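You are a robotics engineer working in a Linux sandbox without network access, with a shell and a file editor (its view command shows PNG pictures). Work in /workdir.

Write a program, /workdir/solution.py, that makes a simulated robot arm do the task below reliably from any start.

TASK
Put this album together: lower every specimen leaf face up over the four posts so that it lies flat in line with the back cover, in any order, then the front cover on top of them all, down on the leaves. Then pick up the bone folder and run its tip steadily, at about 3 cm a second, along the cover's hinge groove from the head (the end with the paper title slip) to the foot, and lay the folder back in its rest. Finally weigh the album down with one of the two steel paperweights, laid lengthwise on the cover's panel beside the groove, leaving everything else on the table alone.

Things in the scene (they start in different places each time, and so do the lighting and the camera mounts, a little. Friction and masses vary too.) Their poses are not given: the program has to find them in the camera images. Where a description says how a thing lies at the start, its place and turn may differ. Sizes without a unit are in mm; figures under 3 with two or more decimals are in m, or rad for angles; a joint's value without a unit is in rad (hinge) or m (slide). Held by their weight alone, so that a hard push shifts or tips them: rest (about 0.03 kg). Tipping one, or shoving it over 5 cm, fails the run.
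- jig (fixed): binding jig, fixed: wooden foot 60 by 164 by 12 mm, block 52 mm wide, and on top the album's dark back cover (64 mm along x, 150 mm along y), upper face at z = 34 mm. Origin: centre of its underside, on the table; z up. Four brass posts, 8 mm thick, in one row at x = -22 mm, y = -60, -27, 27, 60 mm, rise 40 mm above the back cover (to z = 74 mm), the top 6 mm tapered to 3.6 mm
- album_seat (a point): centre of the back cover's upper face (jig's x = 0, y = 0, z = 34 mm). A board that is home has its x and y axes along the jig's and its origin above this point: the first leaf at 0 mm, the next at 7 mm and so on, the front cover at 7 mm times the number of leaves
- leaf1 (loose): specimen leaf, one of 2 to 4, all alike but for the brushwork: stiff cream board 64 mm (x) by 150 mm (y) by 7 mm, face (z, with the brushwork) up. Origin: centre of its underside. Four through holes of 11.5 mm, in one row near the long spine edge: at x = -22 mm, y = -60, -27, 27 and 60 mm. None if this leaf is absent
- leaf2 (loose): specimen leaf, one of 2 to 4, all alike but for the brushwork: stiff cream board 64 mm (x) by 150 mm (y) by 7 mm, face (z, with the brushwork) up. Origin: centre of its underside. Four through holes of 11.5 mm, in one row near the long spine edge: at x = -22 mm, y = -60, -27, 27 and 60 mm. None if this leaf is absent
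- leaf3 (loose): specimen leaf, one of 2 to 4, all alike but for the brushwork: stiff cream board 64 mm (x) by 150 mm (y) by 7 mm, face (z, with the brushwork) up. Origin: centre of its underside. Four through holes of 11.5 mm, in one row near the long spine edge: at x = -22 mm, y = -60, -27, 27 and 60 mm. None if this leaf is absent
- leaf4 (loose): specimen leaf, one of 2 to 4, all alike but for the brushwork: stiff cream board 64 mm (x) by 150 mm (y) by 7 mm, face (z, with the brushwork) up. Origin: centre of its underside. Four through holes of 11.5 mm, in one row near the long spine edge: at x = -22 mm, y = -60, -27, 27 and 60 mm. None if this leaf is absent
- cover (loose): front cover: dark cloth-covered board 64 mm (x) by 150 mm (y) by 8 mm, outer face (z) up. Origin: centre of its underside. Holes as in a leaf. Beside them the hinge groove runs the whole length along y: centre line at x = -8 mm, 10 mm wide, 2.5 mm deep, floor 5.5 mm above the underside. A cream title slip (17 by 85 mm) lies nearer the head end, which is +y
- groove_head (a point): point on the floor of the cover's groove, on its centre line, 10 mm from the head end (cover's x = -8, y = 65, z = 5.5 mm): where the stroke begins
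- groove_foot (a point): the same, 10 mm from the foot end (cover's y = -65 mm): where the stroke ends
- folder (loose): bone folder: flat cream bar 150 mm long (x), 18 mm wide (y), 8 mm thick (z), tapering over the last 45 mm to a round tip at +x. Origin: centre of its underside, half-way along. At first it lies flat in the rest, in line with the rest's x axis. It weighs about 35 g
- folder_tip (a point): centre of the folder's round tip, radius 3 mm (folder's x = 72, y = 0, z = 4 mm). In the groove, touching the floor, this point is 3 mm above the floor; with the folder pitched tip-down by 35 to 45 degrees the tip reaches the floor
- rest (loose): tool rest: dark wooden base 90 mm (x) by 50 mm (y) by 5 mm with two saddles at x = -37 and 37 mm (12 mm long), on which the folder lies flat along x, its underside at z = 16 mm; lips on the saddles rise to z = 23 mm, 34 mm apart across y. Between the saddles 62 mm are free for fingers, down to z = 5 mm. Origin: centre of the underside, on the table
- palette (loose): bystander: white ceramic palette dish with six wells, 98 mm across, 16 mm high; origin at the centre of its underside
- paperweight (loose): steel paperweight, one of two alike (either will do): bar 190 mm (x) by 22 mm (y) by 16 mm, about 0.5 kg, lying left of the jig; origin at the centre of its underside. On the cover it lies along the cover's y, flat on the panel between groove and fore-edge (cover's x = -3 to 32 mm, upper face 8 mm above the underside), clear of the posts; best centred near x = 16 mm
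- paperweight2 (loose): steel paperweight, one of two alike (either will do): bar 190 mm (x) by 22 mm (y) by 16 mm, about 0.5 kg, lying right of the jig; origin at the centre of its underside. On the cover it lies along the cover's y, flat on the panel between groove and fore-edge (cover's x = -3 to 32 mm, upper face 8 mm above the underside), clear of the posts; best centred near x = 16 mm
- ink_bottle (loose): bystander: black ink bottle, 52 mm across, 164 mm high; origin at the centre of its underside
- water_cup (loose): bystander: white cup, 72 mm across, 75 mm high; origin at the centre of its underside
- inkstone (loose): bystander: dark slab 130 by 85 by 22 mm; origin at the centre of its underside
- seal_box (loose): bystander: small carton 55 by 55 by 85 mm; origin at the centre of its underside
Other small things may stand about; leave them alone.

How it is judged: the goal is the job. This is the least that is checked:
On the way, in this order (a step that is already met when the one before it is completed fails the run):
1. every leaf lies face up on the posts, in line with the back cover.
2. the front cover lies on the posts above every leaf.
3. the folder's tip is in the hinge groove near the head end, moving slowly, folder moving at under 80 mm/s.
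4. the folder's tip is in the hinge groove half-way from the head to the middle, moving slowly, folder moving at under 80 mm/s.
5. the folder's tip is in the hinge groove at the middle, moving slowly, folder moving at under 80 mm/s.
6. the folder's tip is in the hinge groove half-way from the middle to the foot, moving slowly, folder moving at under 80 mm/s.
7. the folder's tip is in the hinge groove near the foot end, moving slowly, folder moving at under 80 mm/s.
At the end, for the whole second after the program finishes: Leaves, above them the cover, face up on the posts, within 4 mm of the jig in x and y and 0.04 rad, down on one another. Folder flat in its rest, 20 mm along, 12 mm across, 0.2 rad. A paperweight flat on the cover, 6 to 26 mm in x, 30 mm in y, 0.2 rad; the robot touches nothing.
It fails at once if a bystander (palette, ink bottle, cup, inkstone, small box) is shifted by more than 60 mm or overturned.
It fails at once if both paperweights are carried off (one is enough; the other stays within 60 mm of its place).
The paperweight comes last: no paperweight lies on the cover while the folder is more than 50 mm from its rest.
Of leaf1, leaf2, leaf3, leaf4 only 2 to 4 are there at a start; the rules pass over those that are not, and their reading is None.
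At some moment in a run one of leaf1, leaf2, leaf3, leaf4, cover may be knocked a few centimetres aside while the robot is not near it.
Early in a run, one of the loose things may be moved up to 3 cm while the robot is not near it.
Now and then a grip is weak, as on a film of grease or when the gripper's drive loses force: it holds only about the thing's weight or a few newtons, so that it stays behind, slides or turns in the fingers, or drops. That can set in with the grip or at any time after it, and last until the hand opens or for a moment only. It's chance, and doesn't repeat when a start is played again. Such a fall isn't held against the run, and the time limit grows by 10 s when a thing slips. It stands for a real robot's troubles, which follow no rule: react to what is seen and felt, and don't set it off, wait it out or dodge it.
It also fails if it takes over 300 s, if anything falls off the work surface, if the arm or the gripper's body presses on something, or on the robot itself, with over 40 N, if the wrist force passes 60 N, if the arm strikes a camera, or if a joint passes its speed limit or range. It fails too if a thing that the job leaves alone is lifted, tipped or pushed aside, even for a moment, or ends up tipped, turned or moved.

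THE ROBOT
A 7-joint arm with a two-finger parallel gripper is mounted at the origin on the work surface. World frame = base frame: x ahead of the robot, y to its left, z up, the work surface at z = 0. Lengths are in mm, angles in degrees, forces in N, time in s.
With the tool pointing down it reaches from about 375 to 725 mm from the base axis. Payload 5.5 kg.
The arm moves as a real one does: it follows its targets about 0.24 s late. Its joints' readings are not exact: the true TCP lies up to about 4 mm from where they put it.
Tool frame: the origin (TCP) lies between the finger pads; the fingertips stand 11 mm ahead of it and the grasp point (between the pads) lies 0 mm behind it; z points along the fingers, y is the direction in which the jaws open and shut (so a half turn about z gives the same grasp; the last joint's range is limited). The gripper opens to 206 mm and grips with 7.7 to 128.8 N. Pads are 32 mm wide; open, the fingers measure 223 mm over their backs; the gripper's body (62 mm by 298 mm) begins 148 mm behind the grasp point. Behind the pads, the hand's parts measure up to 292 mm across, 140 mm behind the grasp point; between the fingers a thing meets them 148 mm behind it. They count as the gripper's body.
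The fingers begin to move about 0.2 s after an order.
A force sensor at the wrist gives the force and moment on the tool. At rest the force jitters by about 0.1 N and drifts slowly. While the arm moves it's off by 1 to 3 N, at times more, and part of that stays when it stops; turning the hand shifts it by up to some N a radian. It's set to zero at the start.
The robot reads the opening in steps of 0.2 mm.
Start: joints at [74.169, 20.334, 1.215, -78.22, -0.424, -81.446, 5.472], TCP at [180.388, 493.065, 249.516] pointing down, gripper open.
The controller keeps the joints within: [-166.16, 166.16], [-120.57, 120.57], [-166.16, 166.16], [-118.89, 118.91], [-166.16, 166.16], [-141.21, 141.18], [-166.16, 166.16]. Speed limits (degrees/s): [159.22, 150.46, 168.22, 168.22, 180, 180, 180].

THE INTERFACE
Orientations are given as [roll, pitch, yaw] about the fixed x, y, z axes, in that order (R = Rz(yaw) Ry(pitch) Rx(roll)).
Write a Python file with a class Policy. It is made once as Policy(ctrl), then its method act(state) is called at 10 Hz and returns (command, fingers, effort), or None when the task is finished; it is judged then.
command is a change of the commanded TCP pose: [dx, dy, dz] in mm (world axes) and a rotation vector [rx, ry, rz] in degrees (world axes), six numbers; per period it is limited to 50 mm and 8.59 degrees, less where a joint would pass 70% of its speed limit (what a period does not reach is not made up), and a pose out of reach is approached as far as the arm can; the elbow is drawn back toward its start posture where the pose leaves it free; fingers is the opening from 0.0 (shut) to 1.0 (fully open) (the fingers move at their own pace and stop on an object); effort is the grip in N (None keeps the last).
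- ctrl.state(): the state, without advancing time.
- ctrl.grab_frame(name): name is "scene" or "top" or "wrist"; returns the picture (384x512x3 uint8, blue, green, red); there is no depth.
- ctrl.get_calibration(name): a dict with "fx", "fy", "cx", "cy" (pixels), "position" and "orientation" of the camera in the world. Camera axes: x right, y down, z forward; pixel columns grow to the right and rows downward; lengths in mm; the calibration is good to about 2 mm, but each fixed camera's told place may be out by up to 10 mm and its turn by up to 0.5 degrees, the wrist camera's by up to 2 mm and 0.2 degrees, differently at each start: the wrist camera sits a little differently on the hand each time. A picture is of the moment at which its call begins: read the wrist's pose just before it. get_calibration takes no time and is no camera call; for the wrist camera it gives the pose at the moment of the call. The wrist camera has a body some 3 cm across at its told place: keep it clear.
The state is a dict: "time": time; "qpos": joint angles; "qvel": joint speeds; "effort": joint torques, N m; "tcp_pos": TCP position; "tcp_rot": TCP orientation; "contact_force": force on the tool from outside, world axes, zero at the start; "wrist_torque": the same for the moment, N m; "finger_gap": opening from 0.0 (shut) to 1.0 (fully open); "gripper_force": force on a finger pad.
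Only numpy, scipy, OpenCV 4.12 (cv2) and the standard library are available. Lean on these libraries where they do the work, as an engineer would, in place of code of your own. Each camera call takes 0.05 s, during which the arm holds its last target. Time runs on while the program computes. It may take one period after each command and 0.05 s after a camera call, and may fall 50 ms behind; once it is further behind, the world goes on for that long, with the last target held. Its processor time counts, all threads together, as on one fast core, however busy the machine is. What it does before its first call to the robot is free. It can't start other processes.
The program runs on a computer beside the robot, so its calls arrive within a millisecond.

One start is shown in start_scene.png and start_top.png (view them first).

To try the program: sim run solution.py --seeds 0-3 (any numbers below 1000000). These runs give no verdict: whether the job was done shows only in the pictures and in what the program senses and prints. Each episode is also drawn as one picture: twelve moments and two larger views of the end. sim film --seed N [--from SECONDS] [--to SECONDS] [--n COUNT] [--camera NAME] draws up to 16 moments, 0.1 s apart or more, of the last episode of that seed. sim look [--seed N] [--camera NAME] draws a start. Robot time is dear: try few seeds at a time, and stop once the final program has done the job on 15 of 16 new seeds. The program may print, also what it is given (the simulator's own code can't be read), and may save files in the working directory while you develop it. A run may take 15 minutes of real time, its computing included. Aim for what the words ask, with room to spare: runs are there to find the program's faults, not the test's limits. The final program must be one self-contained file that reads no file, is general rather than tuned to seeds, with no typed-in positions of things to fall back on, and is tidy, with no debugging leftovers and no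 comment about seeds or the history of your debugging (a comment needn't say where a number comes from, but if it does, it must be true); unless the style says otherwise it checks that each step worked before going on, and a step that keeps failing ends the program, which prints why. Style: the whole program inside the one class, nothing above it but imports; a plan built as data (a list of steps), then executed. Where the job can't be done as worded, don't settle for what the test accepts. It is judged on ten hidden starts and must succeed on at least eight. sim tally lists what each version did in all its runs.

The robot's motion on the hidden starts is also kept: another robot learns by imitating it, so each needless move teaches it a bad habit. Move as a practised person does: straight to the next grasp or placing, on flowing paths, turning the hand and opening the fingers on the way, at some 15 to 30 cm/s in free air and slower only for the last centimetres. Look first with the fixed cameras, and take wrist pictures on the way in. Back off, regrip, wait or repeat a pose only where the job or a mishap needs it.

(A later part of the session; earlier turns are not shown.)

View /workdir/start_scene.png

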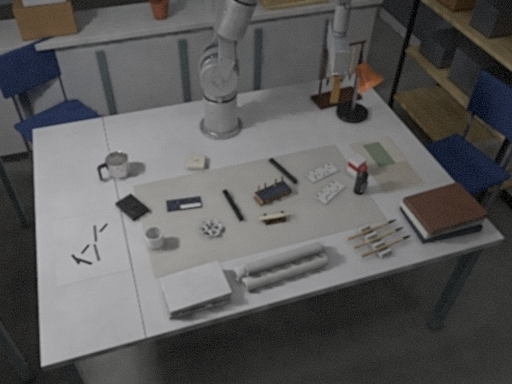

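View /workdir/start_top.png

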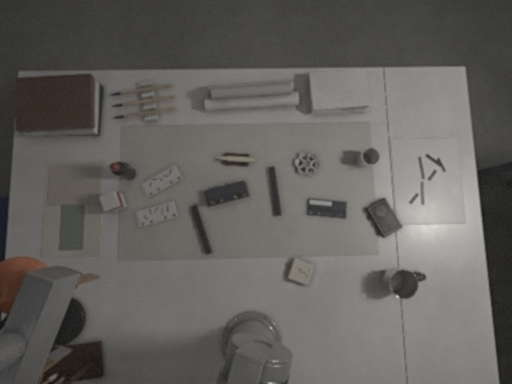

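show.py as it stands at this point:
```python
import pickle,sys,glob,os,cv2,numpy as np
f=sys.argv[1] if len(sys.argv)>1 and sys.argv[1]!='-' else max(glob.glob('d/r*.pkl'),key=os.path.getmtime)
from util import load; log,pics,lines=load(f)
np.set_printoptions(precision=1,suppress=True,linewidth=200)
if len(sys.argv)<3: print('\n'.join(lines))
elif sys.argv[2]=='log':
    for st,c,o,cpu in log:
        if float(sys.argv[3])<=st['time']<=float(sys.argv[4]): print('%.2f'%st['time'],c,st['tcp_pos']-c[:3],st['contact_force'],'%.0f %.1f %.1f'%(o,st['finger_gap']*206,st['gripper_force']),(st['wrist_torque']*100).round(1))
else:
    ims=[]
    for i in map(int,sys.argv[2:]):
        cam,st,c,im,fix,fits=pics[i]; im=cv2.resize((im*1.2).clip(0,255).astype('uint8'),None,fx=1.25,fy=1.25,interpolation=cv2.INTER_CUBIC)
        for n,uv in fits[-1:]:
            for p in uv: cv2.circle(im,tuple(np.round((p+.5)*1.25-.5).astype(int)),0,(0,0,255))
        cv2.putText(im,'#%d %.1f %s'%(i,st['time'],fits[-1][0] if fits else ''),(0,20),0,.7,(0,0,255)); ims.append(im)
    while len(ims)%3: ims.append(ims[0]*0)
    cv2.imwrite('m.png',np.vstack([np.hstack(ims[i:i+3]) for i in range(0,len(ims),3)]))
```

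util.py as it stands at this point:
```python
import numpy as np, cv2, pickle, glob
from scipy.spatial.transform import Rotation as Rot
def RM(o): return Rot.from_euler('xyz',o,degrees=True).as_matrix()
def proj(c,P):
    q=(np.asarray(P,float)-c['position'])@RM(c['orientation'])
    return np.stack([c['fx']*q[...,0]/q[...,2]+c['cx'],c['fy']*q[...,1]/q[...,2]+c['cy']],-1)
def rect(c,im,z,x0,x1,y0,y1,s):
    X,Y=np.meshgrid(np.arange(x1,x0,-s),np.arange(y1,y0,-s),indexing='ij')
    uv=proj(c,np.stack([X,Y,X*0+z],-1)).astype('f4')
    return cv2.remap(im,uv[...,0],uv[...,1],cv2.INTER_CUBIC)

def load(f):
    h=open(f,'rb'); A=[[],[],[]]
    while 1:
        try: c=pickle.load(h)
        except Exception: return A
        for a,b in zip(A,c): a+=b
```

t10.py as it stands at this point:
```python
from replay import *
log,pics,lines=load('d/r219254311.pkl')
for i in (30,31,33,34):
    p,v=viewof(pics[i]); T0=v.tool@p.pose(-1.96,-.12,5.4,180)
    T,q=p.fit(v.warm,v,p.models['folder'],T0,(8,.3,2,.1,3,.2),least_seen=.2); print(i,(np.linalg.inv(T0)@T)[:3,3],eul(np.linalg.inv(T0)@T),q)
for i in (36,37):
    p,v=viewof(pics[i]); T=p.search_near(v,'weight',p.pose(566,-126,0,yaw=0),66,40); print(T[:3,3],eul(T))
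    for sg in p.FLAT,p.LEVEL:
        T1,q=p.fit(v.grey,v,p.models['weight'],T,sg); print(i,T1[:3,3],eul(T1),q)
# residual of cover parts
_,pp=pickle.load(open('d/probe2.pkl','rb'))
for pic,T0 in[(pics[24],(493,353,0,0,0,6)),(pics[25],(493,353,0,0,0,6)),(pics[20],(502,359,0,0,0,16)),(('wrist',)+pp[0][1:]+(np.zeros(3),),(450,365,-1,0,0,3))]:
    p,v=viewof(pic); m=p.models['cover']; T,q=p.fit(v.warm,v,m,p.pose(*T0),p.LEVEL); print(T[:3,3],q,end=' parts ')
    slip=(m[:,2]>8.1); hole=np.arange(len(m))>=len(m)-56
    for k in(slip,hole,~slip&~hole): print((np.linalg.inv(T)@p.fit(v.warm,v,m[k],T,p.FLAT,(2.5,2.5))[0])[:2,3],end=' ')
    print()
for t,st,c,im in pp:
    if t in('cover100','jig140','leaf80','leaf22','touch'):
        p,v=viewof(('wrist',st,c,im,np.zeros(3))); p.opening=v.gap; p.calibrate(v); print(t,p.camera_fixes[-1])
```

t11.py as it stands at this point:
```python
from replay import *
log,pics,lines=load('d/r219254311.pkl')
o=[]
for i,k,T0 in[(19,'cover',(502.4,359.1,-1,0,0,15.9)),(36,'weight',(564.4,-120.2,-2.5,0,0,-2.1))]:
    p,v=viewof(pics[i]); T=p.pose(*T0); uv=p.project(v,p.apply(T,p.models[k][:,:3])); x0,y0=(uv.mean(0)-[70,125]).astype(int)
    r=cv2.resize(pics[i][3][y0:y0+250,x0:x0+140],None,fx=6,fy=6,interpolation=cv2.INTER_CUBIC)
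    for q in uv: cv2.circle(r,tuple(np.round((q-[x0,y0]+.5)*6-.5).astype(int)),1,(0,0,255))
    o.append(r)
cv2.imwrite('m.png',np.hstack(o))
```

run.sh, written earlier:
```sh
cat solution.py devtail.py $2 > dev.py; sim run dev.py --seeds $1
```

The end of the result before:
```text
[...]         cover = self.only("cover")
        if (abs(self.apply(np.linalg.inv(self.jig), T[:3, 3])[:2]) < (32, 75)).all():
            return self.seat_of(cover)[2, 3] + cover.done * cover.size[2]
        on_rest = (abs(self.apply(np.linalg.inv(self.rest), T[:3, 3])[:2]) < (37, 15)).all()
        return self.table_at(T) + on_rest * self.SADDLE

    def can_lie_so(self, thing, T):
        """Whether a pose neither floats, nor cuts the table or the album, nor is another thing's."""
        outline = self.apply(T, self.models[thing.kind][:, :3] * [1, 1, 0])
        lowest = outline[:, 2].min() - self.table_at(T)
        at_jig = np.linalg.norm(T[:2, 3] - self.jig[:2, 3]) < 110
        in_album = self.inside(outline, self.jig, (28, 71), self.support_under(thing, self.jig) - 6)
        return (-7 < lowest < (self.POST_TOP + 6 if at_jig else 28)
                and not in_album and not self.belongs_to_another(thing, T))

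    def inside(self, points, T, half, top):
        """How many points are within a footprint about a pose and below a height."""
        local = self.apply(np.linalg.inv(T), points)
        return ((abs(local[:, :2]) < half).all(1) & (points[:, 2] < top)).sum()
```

```bash
cd /workdir && md5sum solution.py; sim run solution.py --seeds 104-107
```

```text
dac859e3806e6d8d83903320afc55dbb  solution.py
seed 104: ran (59.89 s, 0.49 s of it while the program computed)
  peaks (forces smoothed over 0.04 s; joint_speed as a share of its limit): {'wrist_N': 19.34, 'joint_speed': 0.42}
  printed:
    58.6 s: album of 3 leaves finished
seed 105: ran (59.9 s, 0.55 s of it while the program computed)
  peaks (forces smoothed over 0.04 s; joint_speed as a share of its limit): {'wrist_N': 20.51, 'joint_speed': 0.45}
  printed:
    23.9 s: thread cover: it slipped out of the fingers
    28.4 s: thread cover: it slipped out of the fingers
    58.6 s: album of 2 leaves finished
seed 106: ran (56.09 s, 0.59 s of it while the program computed)
  peaks (forces smoothed over 0.04 s; joint_speed as a share of its limit): {'wrist_N': 57.15, 'joint_speed': 0.43}
  printed:
    7.3 s: pick leaf: the hand pressed too hard
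    54.8 s: album of 2 leaves finished
seed 107: ran (60.87 s, 0.52 s of it while the program computed)
  peaks (forces smoothed over 0.04 s; joint_speed as a share of its limit): {'wrist_N': 18.67, 'joint_speed': 0.41}
  printed:
    59.6 s: album of 3 leaves finished
seed 104 drawn, picture: /workdir/pics/film_47_104.png
seed 105 drawn, picture: /workdir/pics/film_47_105.png
seed 106 drawn, picture: /workdir/pics/film_47_106.png
seed 107 drawn, picture: /workdir/pics/film_47_107.png
4 run
```

```bash
cd /workdir && sim film --seed 105 --from 23.2 --to 29 --n 16 --camera wrist; sh run.sh 105,106 | tee out.txt; for f in $(grep -o 'd/r[0-9]*.pkl' out.txt); do python3 show.py $f | awk '$1<32' | grep -v "fit sight" | cut -c1-170; done
```

```text
picture: /workdir/pics/part_5_105.png
seed 105: ran (55.89 s, 0.54 s of it while the program computed)
  peaks (forces smoothed over 0.04 s; joint_speed as a share of its limit): {'wrist_N': 20.51, 'joint_speed': 0.45}
  printed:
    d/r9334.pkl
    23.9 s: thread cover: it slipped out of the fingers
    54.6 s: album of 2 leaves finished
seed 106: stopped at 7.27 s: the force at the wrist passed 60 N (7.27 s, 0.52 s of it while the program computed)
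  peaks (forces smoothed over 0.04 s; joint_speed as a share of its limit): {'wrist_N': 60.68, 'joint_speed': 0.3}
  printed:
    d/r8086.pkl
    7.3 s: pick leaf: the hand pressed too hard
seed 105 drawn, picture: /workdir/pics/film_49_105.png
seed 106 drawn, picture: /workdir/pics/film_49_106.png
2 run
0.0 bottle [674.35 437.09 164.  ] jig [539.4  101.96   0.  ] [('cover', array([581., 408.]), 16), ('weight', array([ 472., -266.]), 164), ('weight', array([574., 274.]), 
0.0 CPU 0.55
3.2    cal q 1.00 gap 92.0 [-0.5  -1.08 -1.05]
3.2    fit measure_jig #1 q 0.94 [525.45  85.08  -2.15] yaw 0.22 tilt 0.0 d [ 0.02 -2.86 -2.15] rel [-42.23  17.92 134.77]
3.4    cal q 1.00 gap 92.0 [-0.53 -1.03 -2.07]
3.4    fit measure_jig #2 q 0.92 [525.39  85.4   -1.51] yaw 0.22 tilt 0.0 d [-0.06  0.32  0.63] rel [-29.36   4.61 129.28]
3.5    cal q 1.00 gap 92.0 [-0.55 -1.09 -2.71]
3.5    fit measure_jig #3 q 0.95 [525.25  85.62  -0.79] yaw 0.23 tilt 0.0 d [-0.14  0.22  0.73] rel [-18.66  -6.09 125.12]
3.7    cal q 0.99 gap 92.0 [-0.54 -1.17 -2.89]
3.7    fit measure_jig #4 q 0.95 [525.17  85.69  -0.5 ] yaw 0.08 tilt 0.0 d [-0.09  0.08  0.29] rel [ -5.31 -13.97 122.51]
3.7 PICK leaf
4.8    hold [ 0.   0.  12.9] lean 0
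5.1    cal q 0.99 gap 92.0 [-0.71 -0.99 -2.06]
5.1    fit refine #6 q 1.00 [ 584.3  -195.86    0.16] yaw -17.46 tilt 0.0 d [-0.04  0.71  0.8 ] rel [-2.53  4.85 88.75]
5.1    fit refine #6 q 1.00 [ 584.31 -195.86    0.16] yaw -17.46 tilt 0.0 d [-0.04  0.72 -0.  ] rel [-2.53  4.85 88.75]
6.3    lower left 0.7 dF [1.78 1.2  1.92] err [0.12 0.35 0.74]
6.6    fit pick #7 q 0.98 [ 583.49 -195.17    0.16] yaw -17.39 tilt 0.0 d [-0.98  0.41  0.  ] rel [ 0.07 -0.36 12.19]
6.6 CARRY leaf
8.3    fit check_hold #8 q 0.92 [541.59  -7.32  95.61] yaw -5.68 tilt 0.5 d [0.02 0.17 0.48] rel [ 0.24 -0.34 11.71]
10.3    lower left 1.3 dF [0.95 1.81 1.2 ] err [0.06 0.32 1.34]
11.1    fit release #9 q 0.78 [525.4   85.96  35.2 ] yaw 0.13 tilt 0.2 d [ 0.13 -0.03 -0.1 ] rel [ 0.12  0.64 38.21]
11.1    accept True [0.19 0.3  1.84] yaw -0.09 tilt 0.2
11.1 PICK leaf
12.8    hold [ 0.   0.  12.9] lean 0
13.1    cal q 0.94 gap 92.0 [-0.35 -0.98 -3.35]
13.1    fit refine #11 q 0.98 [344.24 345.16   0.08] yaw 4.46 tilt 0.0 d [ 0.43 -0.66  0.54] rel [ 3.6  -4.97 87.73]
13.1    fit refine #11 q 0.98 [344.24 345.16   0.08] yaw 4.46 tilt 0.0 d [ 0.42 -0.66 -0.  ] rel [ 3.6  -4.97 87.73]
14.4    lower left 0.7 dF [1.13 1.31 2.08] err [-0.12 -0.03  0.71]
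14.7    fit pick #12 q 0.99 [342.92 345.27   0.08] yaw 4.56 tilt 0.0 d [-1.31  0.22 -0.  ] rel [ 1.28 -0.14 12.89]
14.7 CARRY leaf
16.5    fit check_hold #13 q 0.75 [476.37 158.42  99.71] yaw 1.38 tilt 0.3 d [-0.01  0.1   0.45] rel [ 1.38 -0.15 12.44]
18.4    lower left 1.4 dF [1.75 1.09 1.23] err [-0.04  0.3   1.44]
19.2    fit release #14 q 0.80 [525.68  86.13  41.52] yaw 0.09 tilt 0.1 d [ 0.52  0.16 -2.29] rel [ 1.92  2.05 37.27]
19.2    accept True [ 0.47  0.48 -0.25] yaw -0.14 tilt 0.1
19.2 PICK cover
20.8    hold [ -0.   -32.    16.34] lean 14
21.4    cal q 0.99 gap 92.0 [-0.41 -1.12 -2.99]
21.4    fit refine #17 q 0.96 [565.11 392.7   -0.17] yaw 16.48 tilt 0.0 d [-0.51 -0.92 -0.03] rel [17.88  5.96 64.13]
21.4    fit refine #17 q 0.96 [565.11 392.7   -0.17] yaw 16.48 tilt 0.0 d [-0.51 -0.91  0.  ] rel [17.88  5.96 64.13]
22.7    lower left 1.1 dF [1.52 0.48 2.38] err [ 1.16 -1.6   1.13]
23.0    fit pick #18 q 0.93 [564.88 393.37  -0.17] yaw 16.42 tilt 0.0 d [-0.03  0.71 -0.  ] rel [28.28 -0.31 24.58]
23.0 CARRY cover
23.9 RECOVER cover
25.1    accept False [ 70.24 286.65 -48.24] yaw 15.58 tilt 0.0
25.1 found [594.33 372.58   0.42] 15.80723254820638 0.0 False
25.1 PICK cover
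25.1 CPU 0.13
25.6    hold [ -0.  -40.   12.8] lean 0
26.2    cal q 0.98 gap 92.0 [-0.49 -0.88 -1.48]
26.2    fit refine #22 q 0.99 [594.66 373.12  -0.63] yaw 15.88 tilt 0.0 d [ 0.35  0.25 -0.46] rel [32.36  0.15 76.74]
26.2    fit refine #22 q 0.99 [594.66 373.12  -0.63] yaw 15.87 tilt 0.0 d [0.34 0.25 0.  ] rel [32.36  0.14 76.74]
27.5    lower left 1.1 dF [0.59 1.05 1.57] err [-0.04  0.3   1.09]
27.8    fit pick #23 q 0.96 [594.45 373.83  -0.62] yaw 15.82 tilt 0.0 d [-0.01  0.74  0.01] rel [40.42 -0.3  13.65]
27.8 CARRY cover
29.5    fit check_hold #24 q 0.94 [543.23 174.49  97.41] yaw 5.20 tilt 0.5 d [-0.03  0.15  0.28] rel [40.58 -0.32 13.36]
31.4    lower left 1.0 dF [0.84 0.82 1.58] err [0.15 0.56 1.03]
0.0 bottle [629.13 440.26 164.  ] jig [442.26 -88.83  -0.  ] [('cover', array([626., 233.]), 9), ('weight', array([ 397., -217.]), 170), ('weight', array([434.,  54.]), 1
0.0 CPU 0.55
3.9    cal q 1.00 gap 92.0 [-0.41  1.02  0.19]
3.9    fit measure_jig #1 q 0.93 [439.39 -86.22  -2.73] yaw -1.50 tilt 0.0 d [ 1.07 -1.46 -2.73] rel [-24.45  17.07 131.95]
4.0    cal q 1.00 gap 92.0 [-0.44  1.02 -0.25]
4.0    fit measure_jig #2 q 0.94 [439.49 -85.95  -2.56] yaw -1.53 tilt 0.0 d [0.09 0.26 0.17] rel [ -5.55  10.42 128.7 ]
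4.2    cal q 0.99 gap 92.0 [-0.46  1.02  0.39]
4.2    fit measure_jig #3 q 0.95 [439.57 -85.51  -2.27] yaw -1.54 tilt 0.0 d [0.07 0.44 0.29] rel [ 12.43   7.27 126.55]
4.3    cal q 0.99 gap 92.0 [-0.5   1.02  0.36]
4.3    fit measure_jig #4 q 0.92 [439.65 -85.33  -2.27] yaw -1.51 tilt 0.0 d [0.08 0.19 0.01] rel [ 31.12   5.33 125.48]
4.3 PICK leaf
5.5    hold [ 0.   0.  12.9] lean 0
5.7    cal q 1.00 gap 92.0 [-0.4   1.04  0.33]
5.7    fit refine #6 q 1.00 [ 398.49 -382.08   -2.64] yaw -9.93 tilt 0.0 d [ 0.25 -0.74 -0.37] rel [-4.34  3.02 93.57]
5.7    fit refine #6 q 1.00 [ 398.49 -382.08   -2.64] yaw -9.93 tilt 0.0 d [ 0.25 -0.73 -0.  ] rel [-4.33  3.02 93.57]
7.0    lower left 0.8 dF [1.1  1.94 1.03] err [0.15 0.35 0.81]
7.3 RECOVER leaf
```

```bash
cd /workdir && python3 show.py d/r8086.pkl log 6.5 8; python3 show.py d/r9334.pkl log 22.5 24.1; python3 show.py d/r9334.pkl log 6.1 7.1;  python3 show.py d/r14460.pkl log 6.7 7.7; python3 show.py d/r12811.pkl log 6.5 7.5; python3 show.py d/r9334.pkl 17 18 7
```

View /workdir/pics/part_5_105.png

```text
6.57 [ 398.5 -382.1   10.3  180.    -0.    80.1] [0.1 0.3 9.7] [-0.3  0.1  0.2] 77 77.0 0.0 [ 1.6  2.  -0.7]
6.67 [ 398.5 -382.1   10.3  180.    -0.    80.1] [0.3 0.2 6.1] [-0.6 -0.7 -0.2] 77 77.0 0.0 [ 2.3  0.  -0.8]
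6.77 [ 398.5 -382.1   10.3  180.    -0.    80.1] [0.3 0.3 3.3] [ 0.4  0.4 -0.3] 77 77.0 0.0 [1.8 1.5 0.4]
6.87 [ 398.5 -382.1   10.3  180.    -0.    80.1] [0.2 0.4 1.6] [-0.1  0.1  0.1] 77 77.0 0.0 [ 1.8  2.1 -0.1]
6.97 [ 398.5 -382.1   10.6  180.    -0.    80.1] [0.1 0.4 0.5] [ 0.2  0.  -0. ] 0 77.0 0.0 [1.  2.2 0.1]
7.07 [ 398.5 -382.1   10.6  180.    -0.    80.1] [ 0.   0.4 -0.2] [ 0.2 -0.1  0.2] 0 77.0 0.0 [ 1.1  1.3 -1.4]
7.17 [ 398.5 -382.1   10.6  180.    -0.    80.1] [-0.3  0.7 -0.8] [-0.2 -0.3  0.2] 0 77.0 0.2 [-3.1 -1.8 -0.8]
7.27 [ 398.5 -382.1   17.4  180.    -0.    80.1] [-2.6  0.9 -8. ] [-6.4 18.1 65.7] 75 71.9 32.3 [585.9 448.3 -51.1]
22.58 [574.2 362.   16.2 180.  -14.  106.5] [ 0.9 -1.2  2.4] [-0.9 -0.1 -0.2] 77 77.0 0.0 [-53.  -16.7   1.2]
22.68 [574.2 362.   16.5 180.  -14.  106.5] [ 1.2 -1.6  0.8] [-0.2 -0.1  0.4] 0 77.0 0.0 [-54.3 -16.3  -0.1]
22.78 [574.2 362.   16.5 180.  -14.  106.5] [ 1.4 -1.8  0.4] [-0.2  0.1  0.3] 0 77.0 0.0 [-54.4 -18.2  -0.6]
22.88 [574.2 362.   16.5 180.  -14.  106.5] [ 1.  -1.3  0.4] [-0.4  0.2  0.6] 0 77.0 0.0 [-52.3 -15.9   1.1]
22.98 [574.2 362.   21.3 180.  -14.  106.5] [ 0.4 -0.6 -4.5] [-0.2 -0.3  0.6] 0 62.9 10.3 [-55.8 -20.1   0.3]
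23.13 [574.2 362.   34.8 180.  -14.  106.5] [ -0.1  -0.1 -18.1] [ 0.2 -0.8  2.9] 0 62.6 10.1 [-47.8 -29.8  -5.2]
23.23 [574.2 362.   54.2 180.  -14.  106.5] [ -0.3   0.1 -37.5] [ 0.8 -1.   2.7] 0 62.6 10.1 [-52.2 -27.1  -4.1]
23.33 [574.2 362.   75.9 180.  -14.  106.5] [ -2.4  -0.6 -57.5] [-0.3 -1.7 -2.7] 0 62.4 9.9 [-57.8 -17.9  -0.4]
23.43 [573.8 359.4  95.3 180.  -14.  106.3] [ -3.2   1.  -66.3] [-1.1 -0.5 -1.3] 0 61.9 14.8 [-63.3 -12.9   3.6]
23.53 [572.6 351.6 108.8 180.  -14.  105.9] [  0.7   9.3 -60.3] [ 1.  -0.7 -1.4] 0 61.7 14.9 [-56.  -19.7  -0.7]
23.63 [570.6 338.8 113.6 180.  -14.  105.3] [  4.8  22.  -44. ] [-0.1  0.4  0.6] 0 61.5 14.9 [-52.9 -20.4   0. ]
23.73 [567.9 321.6 113.6 180.  -14.  104.4] [  7.2  38.1 -25.5] [0.3 0.6 0.5] 0 61.2 14.9 [-46.9 -19.8  -0.3]
23.83 [564.5 300.5 113.6 180.  -14.  103.2] [  9.   55.6 -11.3] [-0.2  0.1  1.3] 0 60.3 16.8 [-46.2 -14.4   3.2]
23.93 [564.5 300.5 117.1 180.  -14.  103.2] [ 8.3 46.7 -5.8] [0.9 2.4 1.6] 0 15.3 0.0 [-23.9 -25.1  -4.6]
24.03 [564.5 300.5 126.2 180.  -14.  103.2] [  2.6  26.6 -13.1] [-1.   0.3 -0.1] 0 1.9 0.0 [-52.5 -12.7   0.5]
6.13 [ 584.3 -195.9   13.1  180.     0.    72.5] [0.1 0.4 3. ] [ 0.2 -0.2  0.1] 77 77.0 0.0 [-0.   1.6 -0.6]
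6.23 [ 584.3 -195.9   13.1  180.     0.    72.5] [-0.1  0.4  1.3] [-0.4  0.3 -0.2] 77 77.0 0.0 [ 1.8  3.5 -0.3]
6.33 [ 584.3 -195.9   13.4  180.     0.    72.5] [0.1 0.4 0.4] [-0.1 -0.1 -0.1] 0 77.0 0.0 [ 1.1  2.2 -0.8]
6.43 [ 584.3 -195.9   13.4  180.     0.    72.5] [ 0.1  0.3 -0.1] [-0.1  0.2  0.2] 0 77.0 0.0 [0.8 1.2 0.2]
6.53 [ 584.3 -195.9   13.4  180.     0.    72.5] [-0.2  0.4 -0.6] [ 0.1 -0.1  0. ] 0 77.0 0.0 [ 1.3  1.3 -0.7]
6.63 [ 584.3 -195.9   18.   180.     0.    72.5] [-0.5  0.5 -5.7] [-0.6  0.4  6.5] 0 64.0 9.9 [24.4 13.9  0.3]
6.78 [ 584.3 -195.9   31.1  180.     0.    72.5] [ -0.3   0.4 -19. ] [-3.8  3.1 21.4] 0 64.0 10.0 [104.3 131.9  -2.2]
6.88 [ 584.3 -195.9   50.   180.     0.    72.5] [  0.    0.3 -37.6] [ 0.   0.  -1.1] 0 64.0 10.0 [1.6 6.1 0.3]
6.98 [ 584.3 -195.9   70.9  180.     0.    72.5] [ -1.3   0.8 -55.2] [ 1.7 -0.5 -1.8] 0 64.0 10.0 [-1.8 -5.5  0. ]
7.08 [ 583.7 -193.2   89.8  180.    -0.    72.7] [ -4.2  -1.  -63.2] [-1.7 -0.2 -2.1] 0 63.8 15.0 [ 4.1 14.8  0. ]
6.73 [ 323.9 -304.    11.5  180.     0.    68.1] [0.2 0.4 3.1] [-0.3  0.2  0.3] 77 77.0 0.0 [ 4.3  1.7 -0.3]
6.83 [ 323.9 -304.    11.5  180.     0.    68.1] [0.  0.5 1.4] [ 0.   0.3 -0.1] 77 77.0 0.0 [1.8 2.6 0.1]
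6.93 [ 323.9 -304.    11.8  180.     0.    68.1] [0.3 0.4 0.6] [0.3 0.1 0.2] 0 77.0 0.0 [1.8 1.1 1.1]
7.03 [ 323.9 -304.    11.8  180.     0.    68.1] [0.6 0.5 0.4] [0.1 0.3 0.4] 0 77.0 0.0 [1.5 2.2 0.4]
7.13 [ 323.9 -304.    11.8  180.     0.    68.1] [0.6 0.8 0.2] [-0.  -0.2  0.4] 0 77.0 0.0 [1.5 1.9 1. ]
7.23 [ 323.9 -304.    16.5  180.     0.    68.1] [ 0.6  1.1 -4.7] [-0.6 -0.6  3.5] 0 64.0 9.8 [-22.4   7.7   2.9]
7.38 [ 323.9 -304.    29.7  180.     0.    68.1] [  0.6   1.1 -18. ] [-2.7  1.8 19.6] 0 64.0 10.0 [57.5 70.2 16.7]
7.48 [ 323.9 -304.    48.8  180.     0.    68.1] [  0.6   0.9 -37.1] [1.  2.4 8.5] 0 64.0 10.0 [ 66.4 -29.2   4.4]
7.58 [ 323.9 -304.    70.   180.     0.    68.1] [ -2.    2.4 -55.6] [-0.5  0.6 -1.7] 0 64.0 10.0 [1.5 4.3 1.5]
7.68 [ 325.6 -301.9   89.1  180.    -0.    68.3] [ -5.7   2.5 -64.1] [-1.4  1.9 -1.2] 0 64.0 15.0 [ 5.7 10.7  1.2]
6.52 [ 383.9 -310.5   10.8  180.    -0.   109.1] [0.1 0.3 3.1] [ 0.5 -0.5 -0.4] 77 77.0 0.0 [3.1 1.5 0.1]
6.62 [ 383.9 -310.5   10.8  180.    -0.   109.1] [0.  0.6 1.4] [ 0.2  0.1 -0. ] 77 77.0 0.0 [ 1.9  1.6 -1.2]
6.72 [ 383.9 -310.5   11.1  180.    -0.   109.1] [0.3 0.6 0.6] [-0.1 -0.   0.3] 0 77.0 0.0 [2.  0.8 0.1]
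6.82 [ 383.9 -310.5   11.1  180.    -0.   109.1] [0.6 0.7 0.3] [0.2 0.2 0. ] 0 77.0 0.0 [ 1.4  0.5 -0.4]
6.92 [ 383.9 -310.5   11.1  180.    -0.   109.1] [0.7 1.1 0.1] [-0.2  0.1  0.2] 0 77.0 0.0 [2.3 1.6 0.6]
7.02 [ 383.9 -310.5   15.8  180.    -0.   109.1] [ 0.6  1.4 -4.8] [-0.6 -0.3  3.6] 0 64.0 9.7 [-15.7  21.6   1.5]
7.17 [ 383.9 -310.5   29.2  180.    -0.   109.1] [  0.7   1.2 -18.2] [-1.8  3.8 17.2] 0 64.0 10.0 [117.4  39.1  -0.1]
7.27 [ 383.9 -310.5   48.5  180.    -0.   109.1] [  0.7   1.1 -37.5] [-0.3  3.2 12.1] 0 64.0 10.0 [96.  -2.3  1.8]
7.37 [ 383.9 -310.5   69.9  180.    -0.   109.1] [ -1.8   2.4 -56.4] [-0.   0.6 -3.1] 0 64.0 10.0 [ 0.6 -2.   0.3]
7.47 [ 384.4 -308.3   89.1  180.    -0.   108.9] [ -5.1   1.9 -64.9] [-0.4  0.6 -3.1] 0 64.0 15.0 [ 7.9 11.1 -0.2]
```

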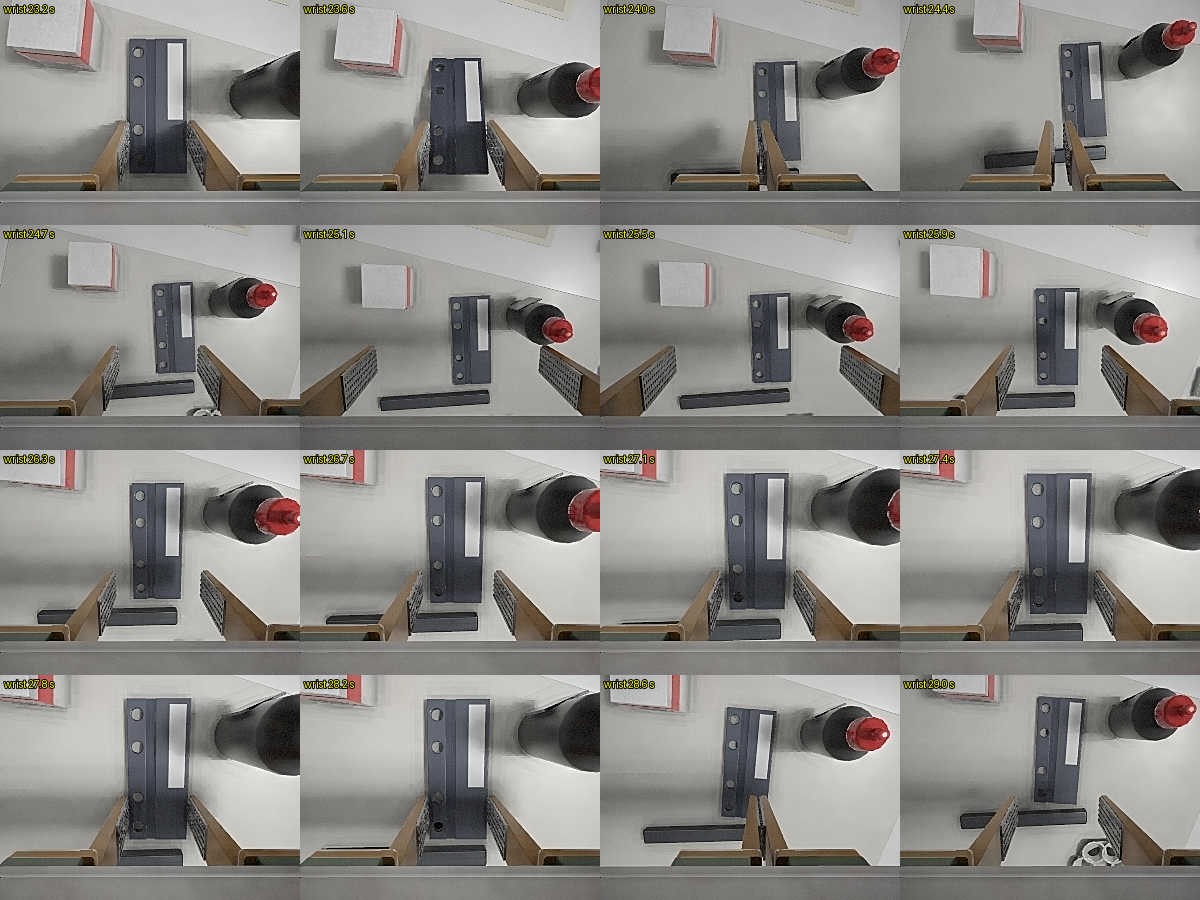

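```bash
cd /workdir && cat touch.py; for f in r219586741 r219578632 r219578668 r219578630 r219578642; do echo $f; python3 show.py d/$f.pkl | grep -v "sight" | cut -c1-150 | tail -7; python3 - d/$f.pkl <<'E'
import sys; from util import *
log,pics,lines=load(sys.argv[1])
for s,c,o,_ in log:
    if s['gripper_force']>1 and s['tcp_pos'][2]<15: print('contact',s['tcp_pos'].round(2),s['contact_force'].round(1)); break
print('last',log[-1][0]['tcp_pos'].round(2))
E
done; sim tally | tail -3
```

```bash
cd /workdir && cat > t10.py <<'E'
from util import *
import os,re
for f in sorted(glob.glob('d/r*.pkl'),key=os.path.getmtime)[::-1][:19]:
    log,pics,lines=load(f); out=[]
    for k in range(3,len(log)-5):
        if log[k][2]==0 and log[k-1][2]>70 and log[k][1][2]<20:
            z=[log[j][0]['tcp_pos'][2] for j in range(k,k+5)]; c=log[k][1][2]
            out.append('%.1f(%+.1f %+.1f)'%(min(z),z[0]-c,min(z)-c))
    print(f,' '.join(out))
E
python3 t10.py
```

```text

class Policy(Policy):
    def make_plan(s):
        p=super().make_plan(); return p[:2]
    def lower(s,z,*a):
        s.go_z(z+1.5,40); yield from s.until(lambda: not s.moves); yield; yield; yield
        f=np.median(s.forces); s.go_z(z-6,2.5,True)
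        yield from s.until(lambda: s.forces[-1]-f>2.5 or not s.moves)
        print('TOUCH planned bite 1.8, actual %.2f'%(z-s.state['tcp_pos'][2]),'F %.1f'%(s.forces[-1]-f),'fix',np.round(s.camera_fixes,2).tolist(),'table',np.round(s.table_heights,1)[:,2])
        s.halt(-3); yield; yield; yield
        s.things[0].failures=9; s.program=iter([]); yield
r219586741
3.5    cal q 0.99 gap 92.0 [ 0.48  1.02 -3.44]
3.5    fit measure_jig #4 q 0.95 [418.53  76.39   1.03] yaw -9.52 tilt 0.0 d [-0.05  0.13 -0.49] rel [ 15.8   -3.71 120.41]
3.5 PICK leaf
5.3    hold [ 0.   0.  12.8] lean 0
5.7    cal q 1.00 gap 92.0 [ 0.14  1.18 -2.42]
5.7    fit refine #6 q 1.00 [ 434.96 -385.69    2.93] yaw -23.53 tilt 0.0 d [0.14 0.95 2.01] rel [-6.84  1.25 84.45]
5.7    fit refine #6 q 1.00 [ 434.96 -385.69    2.93] yaw -23.53 tilt 0.0 d [0.14 0.95 0.  ] rel [-6.84  1.25 84.45]
last [ 436.34 -386.3    13.41]
r219578632
4.2    cal q 1.00 gap 92.0 [ 0.02  0.79 -2.12]
4.2    fit measure_jig #3 q 0.95 [511.39 -80.31  -0.58] yaw 2.67 tilt 0.0 d [0.04 0.36 0.64] rel [ -6.2   -0.89 123.59]
4.2 PICK leaf
6.0    hold [ 0.   0.  12.8] lean 0
6.3    cal q 0.99 gap 92.0 [-0.04  0.74 -2.05]
6.3    fit refine #6 q 1.00 [642.99 233.96   0.1 ] yaw -1.03 tilt 0.0 d [0.02 0.04 1.32] rel [10.85  1.84 96.15]
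6.3    fit refine #6 q 1.00 [642.99 233.96   0.1 ] yaw -1.03 tilt 0.0 d [0.02 0.03 0.  ] rel [10.84  1.84 96.15]
contact [643.04 234.26   9.29] [-0.5  0.2  3.9]
last [644.38 235.03  11.85]
r219578668
3.7    cal q 0.99 gap 92.0 [ 0.18  0.41 -1.05]
3.7    fit measure_jig #4 q 0.94 [474.95  52.56  -0.49] yaw -4.45 tilt 0.0 d [-0.02  0.41  0.71] rel [  6.9    2.2  122.72]
3.7 PICK leaf
5.4    hold [ 0.   0.  12.8] lean 0
5.6    cal q 0.99 gap 92.0 [ 0.33  0.48 -1.33]
5.6    fit refine #6 q 1.00 [ 489.8  -359.65    0.31] yaw -17.16 tilt 0.0 d [0.15 0.18 1.23] rel [-11.84  -2.1  102.96]
5.6    fit refine #6 q 1.00 [ 489.8  -359.65    0.31] yaw -17.16 tilt 0.0 d [ 0.15  0.19 -0.  ] rel [-11.83  -2.1  102.96]
contact [ 489.95 -359.3     9.6 ] [-0.6  1.3  6.6]
last [ 491.52 -360.25   12.3 ]
r219578630
4.1    cal q 1.00 gap 92.0 [-0.3   0.91 -4.48]
4.1    fit measure_jig #4 q 0.90 [437.23 -52.21   0.02] yaw -14.53 tilt 0.0 d [ 0.02  0.12 -0.2 ] rel [  6.94  -0.72 121.99]
4.1 PICK leaf
5.5    hold [ 0.   0.  12.8] lean 0
5.9    cal q 0.98 gap 92.0 [-0.6   0.8  -4.27]
5.9    fit refine #6 q 1.00 [ 541.25 -407.58   -0.08] yaw -7.98 tilt 0.0 d [0.32 0.12 0.35] rel [-7.59  7.24 86.54]
5.9    fit refine #6 q 1.00 [ 541.25 -407.58   -0.08] yaw -7.98 tilt 0.0 d [0.32 0.12 0.  ] rel [-7.59  7.23 86.54]
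contact [ 541.41 -407.23    9.39] [0.2 0.8 6.9]
last [ 542.91 -408.08   12.03]
r219578642
3.8    cal q 1.00 gap 92.0 [-1.6   0.58 -3.03]
3.8    fit measure_jig #4 q 0.95 [423.26 -11.87   0.28] yaw -7.76 tilt 0.0 d [0.04 0.34 0.3 ] rel [ 10.33   5.29 122.84]
3.8 PICK leaf
4.8    hold [ 0.   0.  12.8] lean 0
5.0    cal q 1.00 gap 92.0 [-1.7   0.53 -2.7 ]
5.0    fit refine #6 q 1.00 [ 375.47 -271.43    0.88] yaw 6.42 tilt 0.0 d [0.23 0.25 1.13] rel [-6.63  4.32 97.42]
5.0    fit refine #6 q 1.00 [ 375.47 -271.43    0.88] yaw 6.42 tilt 0.0 d [ 0.23  0.25 -0.  ] rel [-6.62  4.33 97.42]
contact [ 375.72 -271.1    10.04] [-0.1  2.1 13.8]
last [ 376.32 -271.87   11.52]
version 14, dev.py: 2 runs, on seeds 101-102; peak wrist force 22 N, highest fall 0 mm, largest shift of a thing to be left alone 0 mm
version 15, solution.py as it stands: 4 runs, on seeds 104-107; peak wrist force 57 N, highest fall 24 mm, largest shift of a thing to be left alone 0 mm
version 16, dev.py: 2 runs, on seeds 105-106; peak wrist force 61 N, highest fall 24 mm, largest shift of a thing to be left alone 0 mm
```

```text
d/r9334.pkl 12.1(+0.4 -1.2) 13.0(+0.4 -0.3) 16.7(+0.8 +0.2) 13.0(+0.8 +0.5)
d/r8086.pkl 
d/r12811.pkl 10.9(+0.6 -0.1) 12.1(+0.7 +0.4) 11.4(+0.6 +0.3) 11.0(+0.3 -0.4) 12.0(+0.8 +0.2)
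d/r14460.pkl 11.7(+0.6 -0.1) 11.2(+0.6 -0.1) 12.4(+0.8 -0.1) 12.6(+0.6 +0.2) 12.5(+0.6 +0.4)
d/r8757.pkl 10.3(+0.4 -1.4) 9.1(-0.2 -2.4) 12.0(+0.5 -0.2) 12.4(+0.8 -0.7)
d/r28470.pkl 10.1(+0.4 -1.3) 9.5(+0.0 -2.2) 9.0(+0.4 -1.8) 12.1(+0.6 +0.5) 11.4(+0.6 +0.1) 10.3(+0.3 -1.3) 12.2(+0.8 +0.5)
d/r31177.pkl 10.3(+0.3 -1.6) 11.7(+0.7 +0.0) 11.7(+0.6 +0.5) 11.4(+0.5 -0.2) 12.8(+0.8 +0.0) 12.9(+0.6 +0.4)
d/r13382.pkl 11.7(+0.6 +0.1)
d/r27531.pkl 10.2(+0.6 +0.5) 10.0(+0.4 +0.3) 9.9(+0.8 +0.6) 9.9(+0.7 +0.5) 11.2(+0.8 +0.5) 12.1(+0.8 +0.3)
d/r15172.pkl 13.2(+0.4 -0.1) 14.0(+0.5 -0.1) 13.4(+0.6 +0.5)
d/r32414.pkl 11.7(+0.5 -1.5) 10.5(+0.6 -0.5) 11.2(+1.1 +0.4) 11.3(+1.0 -0.2) 12.6(+0.9 +0.1)
d/r12597.pkl 10.6(+1.1 +0.2)
d/r7997.pkl 11.1(+1.0 -0.1) 11.3(+1.0 +0.6) 11.1(+0.9 +0.2) 10.9(+0.8 -0.2)
d/r33341.pkl 11.0(+1.0 +0.5) 14.1(+1.2 -0.2) 14.7(+0.8 +0.1) 11.7(+1.1 -0.0)
d/r21755.pkl 10.4(+1.2 -0.4) 11.1(+1.0 +0.4) 12.4(+0.9 +0.5)
d/r34100.pkl 10.9(+1.1 -0.0) 10.4(+0.8 -0.3) 12.4(+1.1 +0.2) 10.5(+0.7 -0.7)
d/r23789.pkl 10.8(+1.2 +0.4) 12.1(+1.5 +0.7) 9.4(+1.2 -0.3) 11.1(+1.1 +0.2) 11.7(+1.2 +0.4)
d/r3447.pkl 10.6(+1.4 +0.2) 10.5(+1.4 -0.0) 11.4(+1.5 +0.1) 12.1(+1.4 +0.1) 12.3(+1.1 +0.6)
d/r219737941.pkl 10.5(+1.1 +0.1) 12.1(+1.4 -0.3) 11.5(+1.2 +0.8) 10.8(+1.2 -0.5)
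```

```bash
cd /workdir && cat > t11.py <<'E'
from util import *
import sys
np.set_printoptions(precision=2,suppress=True,linewidth=200)
for f,ns in (('r9334',(0,1)),('r28470',(0,1,2,3)),('r8757',(1,))):
    log,pics,lines=load('d/%s.pkl'%f)
    ks=[k for k in range(3,len(log)-5) if log[k][2]==0 and log[k-1][2]>70 and log[k][1][2]<20]
    for n in ns:
        k=ks[n]; print(f,n,log[k][1])
        for j in range(k-6,k+5):
            s=log[j][0]; print('  %d'%(j-k),s['tcp_pos']-log[k][1][:3],np.array(s['qpos'])-log[k+2][0]['qpos'],s['contact_force'][2].round(1),'%.0f'%(s['finger_gap']*206))
E
python3 t11.py
```

```text
r9334 0 [ 584.31 -195.86   13.36  180.      0.     72.54]
  -6 [-0.88  0.88 16.54] [ 0.82 -0.77 -1.4   1.34  1.05 -2.24 -0.78] -0.8 77
  -5 [ 0.22  0.36 12.85] [ 0.7  -0.58 -1.21  1.08  0.91 -1.64 -0.68] -0.5 77
  -4 [0.87 0.1  9.53] [ 0.58 -0.42 -1.02  0.83  0.78 -1.12 -0.58] 0.1 77
  -3 [0.64 0.18 5.85] [ 0.48 -0.23 -0.83  0.56  0.65 -0.68 -0.48] -0.0 77
  -2 [0.11 0.35 2.74] [ 0.37 -0.07 -0.65  0.33  0.52 -0.35 -0.38] 0.1 77
  -1 [-0.07  0.41  1.04] [ 0.28 -0.   -0.48  0.2   0.39 -0.17 -0.28] -0.2 77
  0 [0.12 0.35 0.44] [ 0.18 -0.   -0.31  0.12  0.26 -0.07 -0.19] -0.1 77
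  1 [ 0.1   0.34 -0.06] [ 0.09 -0.   -0.15  0.06  0.13 -0.02 -0.09] 0.2 77
  2 [-0.19  0.42 -0.58] [0. 0. 0. 0. 0. 0. 0.] 0.0 77
  3 [-0.48  0.49 -1.01] [-0.09 -0.    0.15 -0.05 -0.12  0.01  0.09] 6.5 64
  4 [-0.31  0.37 -1.24] [-0.2  -0.    0.34 -0.07 -0.29  0.    0.21] 21.4 64
r9334 1 [344.24 345.16  13.28 180.     0.    94.46]
  -6 [-0.09 -0.97 16.51] [-1.07 -1.8   1.45  0.5  -1.07 -2.37  0.92] -1.1 77
  -5 [ 0.21 -0.09 12.46] [-0.9  -1.39  1.24  0.36 -0.91 -1.72  0.79] -0.2 77
  -4 [0.71 0.73 9.16] [-0.75 -1.04  1.03  0.26 -0.76 -1.14  0.66] 0.1 77
  -3 [0.6  0.72 5.66] [-0.6  -0.68  0.84  0.13 -0.61 -0.65  0.54] -0.5 77
  -2 [0.17 0.31 2.69] [-0.47 -0.37  0.66  0.02 -0.47 -0.3   0.42] -0.2 77
  -1 [-0.01  0.14  1.05] [-0.35 -0.18  0.48  0.   -0.35 -0.11  0.31] -0.3 77
  0 [-0.12 -0.03  0.41] [-0.23 -0.09  0.32  0.   -0.23 -0.03  0.2 ] 0.1 77
  1 [-0.38 -0.35  0.11] [-0.11 -0.04  0.15 -0.   -0.11 -0.    0.1 ] -0.1 77
  2 [-0.73 -0.76 -0.11] [0. 0. 0. 0. 0. 0. 0.] 0.1 77
  3 [-1.06 -1.14 -0.31] [ 0.11  0.04 -0.15  0.    0.11  0.   -0.1 ] 3.9 64
  4 [-0.7  -0.71 -0.15] [ 0.26  0.09 -0.35  0.1   0.25  0.   -0.22] -0.3 64
r28470 0 [ 538.31 -300.37   11.42  180.     -0.     85.21]
  -6 [-0.82  1.05 16.63] [ 0.87 -0.77 -1.5   1.33  1.12 -2.23 -0.8 ] -0.5 77
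  -5 [-0.28  0.59 12.47] [ 0.73 -0.55 -1.28  1.05  0.97 -1.64 -0.7 ] 0.4 77
  -4 [0.56 0.14 9.23] [ 0.62 -0.39 -1.08  0.82  0.83 -1.12 -0.6 ] 0.9 77
  -3 [0.6  0.14 5.78] [ 0.5  -0.22 -0.88  0.57  0.7  -0.68 -0.5 ] 0.4 77
  -2 [0.16 0.39 2.76] [ 0.4  -0.07 -0.69  0.35  0.56 -0.36 -0.4 ] -0.7 77
  -1 [-0.06  0.48  1.07] [ 0.29 -0.   -0.51  0.2   0.41 -0.17 -0.3 ] -0.3 77
  0 [0.09 0.39 0.43] [ 0.19 -0.   -0.33  0.13  0.27 -0.07 -0.2 ] -0.0 77
  1 [ 0.09  0.38 -0.09] [ 0.09 -0.   -0.16  0.07  0.13 -0.02 -0.1 ] 0.0 77
  2 [-0.2   0.52 -0.63] [0. 0. 0. 0. 0. 0. 0.] 0.4 77
  3 [-0.47  0.64 -1.09] [-0.09 -0.    0.16 -0.06 -0.13  0.01  0.09] 5.6 64
  4 [-0.29  0.4  -1.32] [-0.21 -0.    0.36 -0.06 -0.32  0.01  0.22] 20.6 64
r28470 1 [604.04  12.59  11.67 180.     0.    10.89]
  -6 [-1.81  3.01 17.45] [ 1.7  -0.54 -2.8   1.8   2.22 -2.64 -1.42] -1.0 163
  -5 [-0.07  1.73 13.41] [ 1.39 -0.39 -2.38  1.47  1.87 -1.91 -1.25] -0.3 163
  -4 [ 1.03  0.9  10.02] [ 1.12 -0.28 -1.98  1.16  1.57 -1.31 -1.07] 0.5 163
  -3 [0.81 0.55 6.21] [ 0.89 -0.14 -1.6   0.83  1.3  -0.82 -0.9 ] -0.3 163
  -2 [0.14 0.42 2.93] [ 0.69 -0.03 -1.24  0.54  1.03 -0.46 -0.72] -0.0 163
  -1 [-0.08  0.4   1.12] [ 0.5  -0.   -0.9   0.35  0.76 -0.24 -0.54] 0.2 163
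  0 [-0.11  0.34  0.03] [ 0.33 -0.   -0.59  0.22  0.5  -0.12 -0.36] -0.3 163
  1 [-0.4   0.27 -0.99] [ 0.16 -0.   -0.29  0.11  0.25 -0.04 -0.18] 0.3 163
  2 [-0.98  0.19 -1.98] [0. 0. 0. 0. 0. 0. 0.] 0.1 163
  3 [-1.02 -0.52 -2.16] [-0.17 -0.06  0.26 -0.09 -0.29  0.04  0.17] -0.3 150
  4 [-0.74  0.52 -1.04] [-0.38 -0.3   0.67 -0.25 -0.54  0.06  0.4 ] -0.8 150
r28470 2 [ 682.13  189.1    10.83  180.     -0.   -110.88]
  -6 [-1.51 -0.48 18.29] [ 0.83 -0.6  -1.81  1.7   1.54 -2.38 -0.96] -1.3 77
  -5 [ 0.08  0.28 13.87] [ 0.72 -0.42 -1.55  1.38  1.34 -1.68 -0.82] -0.8 77
  -4 [ 1.08  0.58 10.38] [ 0.61 -0.3  -1.32  1.07  1.13 -1.13 -0.68] 1.6 77
  -3 [0.84 0.46 6.47] [ 0.5  -0.17 -1.1   0.74  0.94 -0.68 -0.56] 0.8 77
  -2 [0.2  0.28 3.06] [ 0.4  -0.05 -0.87  0.45  0.74 -0.36 -0.44] -0.3 77
  -1 [-0.02  0.25  1.2 ] [ 0.29  0.   -0.64  0.27  0.55 -0.17 -0.32] -0.6 77
  0 [0.11 0.31 0.39] [ 0.19  0.   -0.42  0.17  0.36 -0.07 -0.21] -0.1 77
  1 [ 0.03  0.29 -0.31] [ 0.1  -0.   -0.21  0.09  0.18 -0.02 -0.1 ] 0.2 77
  2 [-0.33  0.2  -1.03] [0. 0. 0. 0. 0. 0. 0.] 0.5 77
  3 [-0.63  0.08 -1.65] [-0.09 -0.    0.2  -0.08 -0.17  0.01  0.09] 6.0 64
  4 [-0.56  0.08 -1.83] [-0.21 -0.03  0.46 -0.13 -0.4   0.01  0.21] 17.7 64
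r28470 3 [552.94 299.85  11.54 180.    -0.   -88.8 ]
  -6 [-0.94 -0.93 15.87] [-0.08 -1.03  0.1   0.76  0.   -2.04 -0.03] -0.4 77
  -5 [-0.12 -0.24 12.1 ] [-0.05 -0.77  0.07  0.59  0.   -1.49 -0.03] -0.4 77
  -4 [0.75 0.4  9.12] [-0.03 -0.57  0.04  0.44  0.   -1.   -0.02] 0.2 77
  -3 [0.7  0.44 5.74] [-0.01 -0.35  0.02  0.26  0.   -0.58 -0.02] 0.2 77
  -2 [0.21 0.18 2.72] [-0.   -0.15  0.01  0.09  0.   -0.29 -0.01] -0.6 77
  -1 [0.03 0.09 1.04] [-0.   -0.04  0.    0.02  0.   -0.12 -0.01] -0.3 77
  0 [0.23 0.25 0.59] [-0.   -0.    0.   -0.    0.   -0.04 -0.  ] 0.2 77
  1 [0.45 0.42 0.56] [ 0.  0.  0.  0.  0. -0. -0.] -0.1 77
  2 [0.49 0.43 0.57] [0. 0. 0. 0. 0. 0. 0.] 0.1 77
  3 [0.49 0.44 0.56] [-0.  0.  0.  0.  0. -0.  0.] 0.1 64
  4 [0.44 0.41 0.54] [ 0.   -0.    0.   -0.01  0.    0.    0.  ] 3.0 64
r8757 1 [622.65 287.09  11.47 180.    -0.   -75.63]
  -6 [-1.42 -0.26 15.89] [ 1.24 -0.36 -2.62  1.79  2.18 -2.23 -1.27] -0.9 77
  -5 [-0.32 -0.07 12.11] [ 1.05 -0.24 -2.26  1.47  1.88 -1.66 -1.11] -0.5 77
  -4 [0.67 0.4  9.16] [ 0.88 -0.18 -1.91  1.18  1.6  -1.15 -0.95] -0.3 77
  -3 [0.61 0.45 5.74] [ 0.73 -0.09 -1.56  0.85  1.32 -0.72 -0.79] -0.3 77
  -2 [0.09 0.29 2.7 ] [ 0.58 -0.02 -1.23  0.56  1.05 -0.4  -0.62] -0.6 77
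  -1 [-0.11  0.23  0.95] [ 0.43 -0.   -0.91  0.36  0.78 -0.21 -0.46] 0.0 77
  0 [-0.13  0.18 -0.18] [ 0.28  0.   -0.6   0.23  0.51 -0.1  -0.3 ] -0.1 77
  1 [-0.34  0.05 -1.2 ] [ 0.14  0.   -0.29  0.12  0.25 -0.03 -0.15] 0.2 77
  2 [-0.8  -0.19 -2.21] [0. 0. 0. 0. 0. 0. 0.] -0.1 77
  3 [-1.71 -0.43 -2.39] [-0.12 -0.08  0.26 -0.14 -0.2  -0.04  0.14] 19.6 75
  4 [-1.89 -0.46 -2.39] [-0.24 -0.15  0.54 -0.24 -0.45 -0.03  0.29] 11.2 64
```

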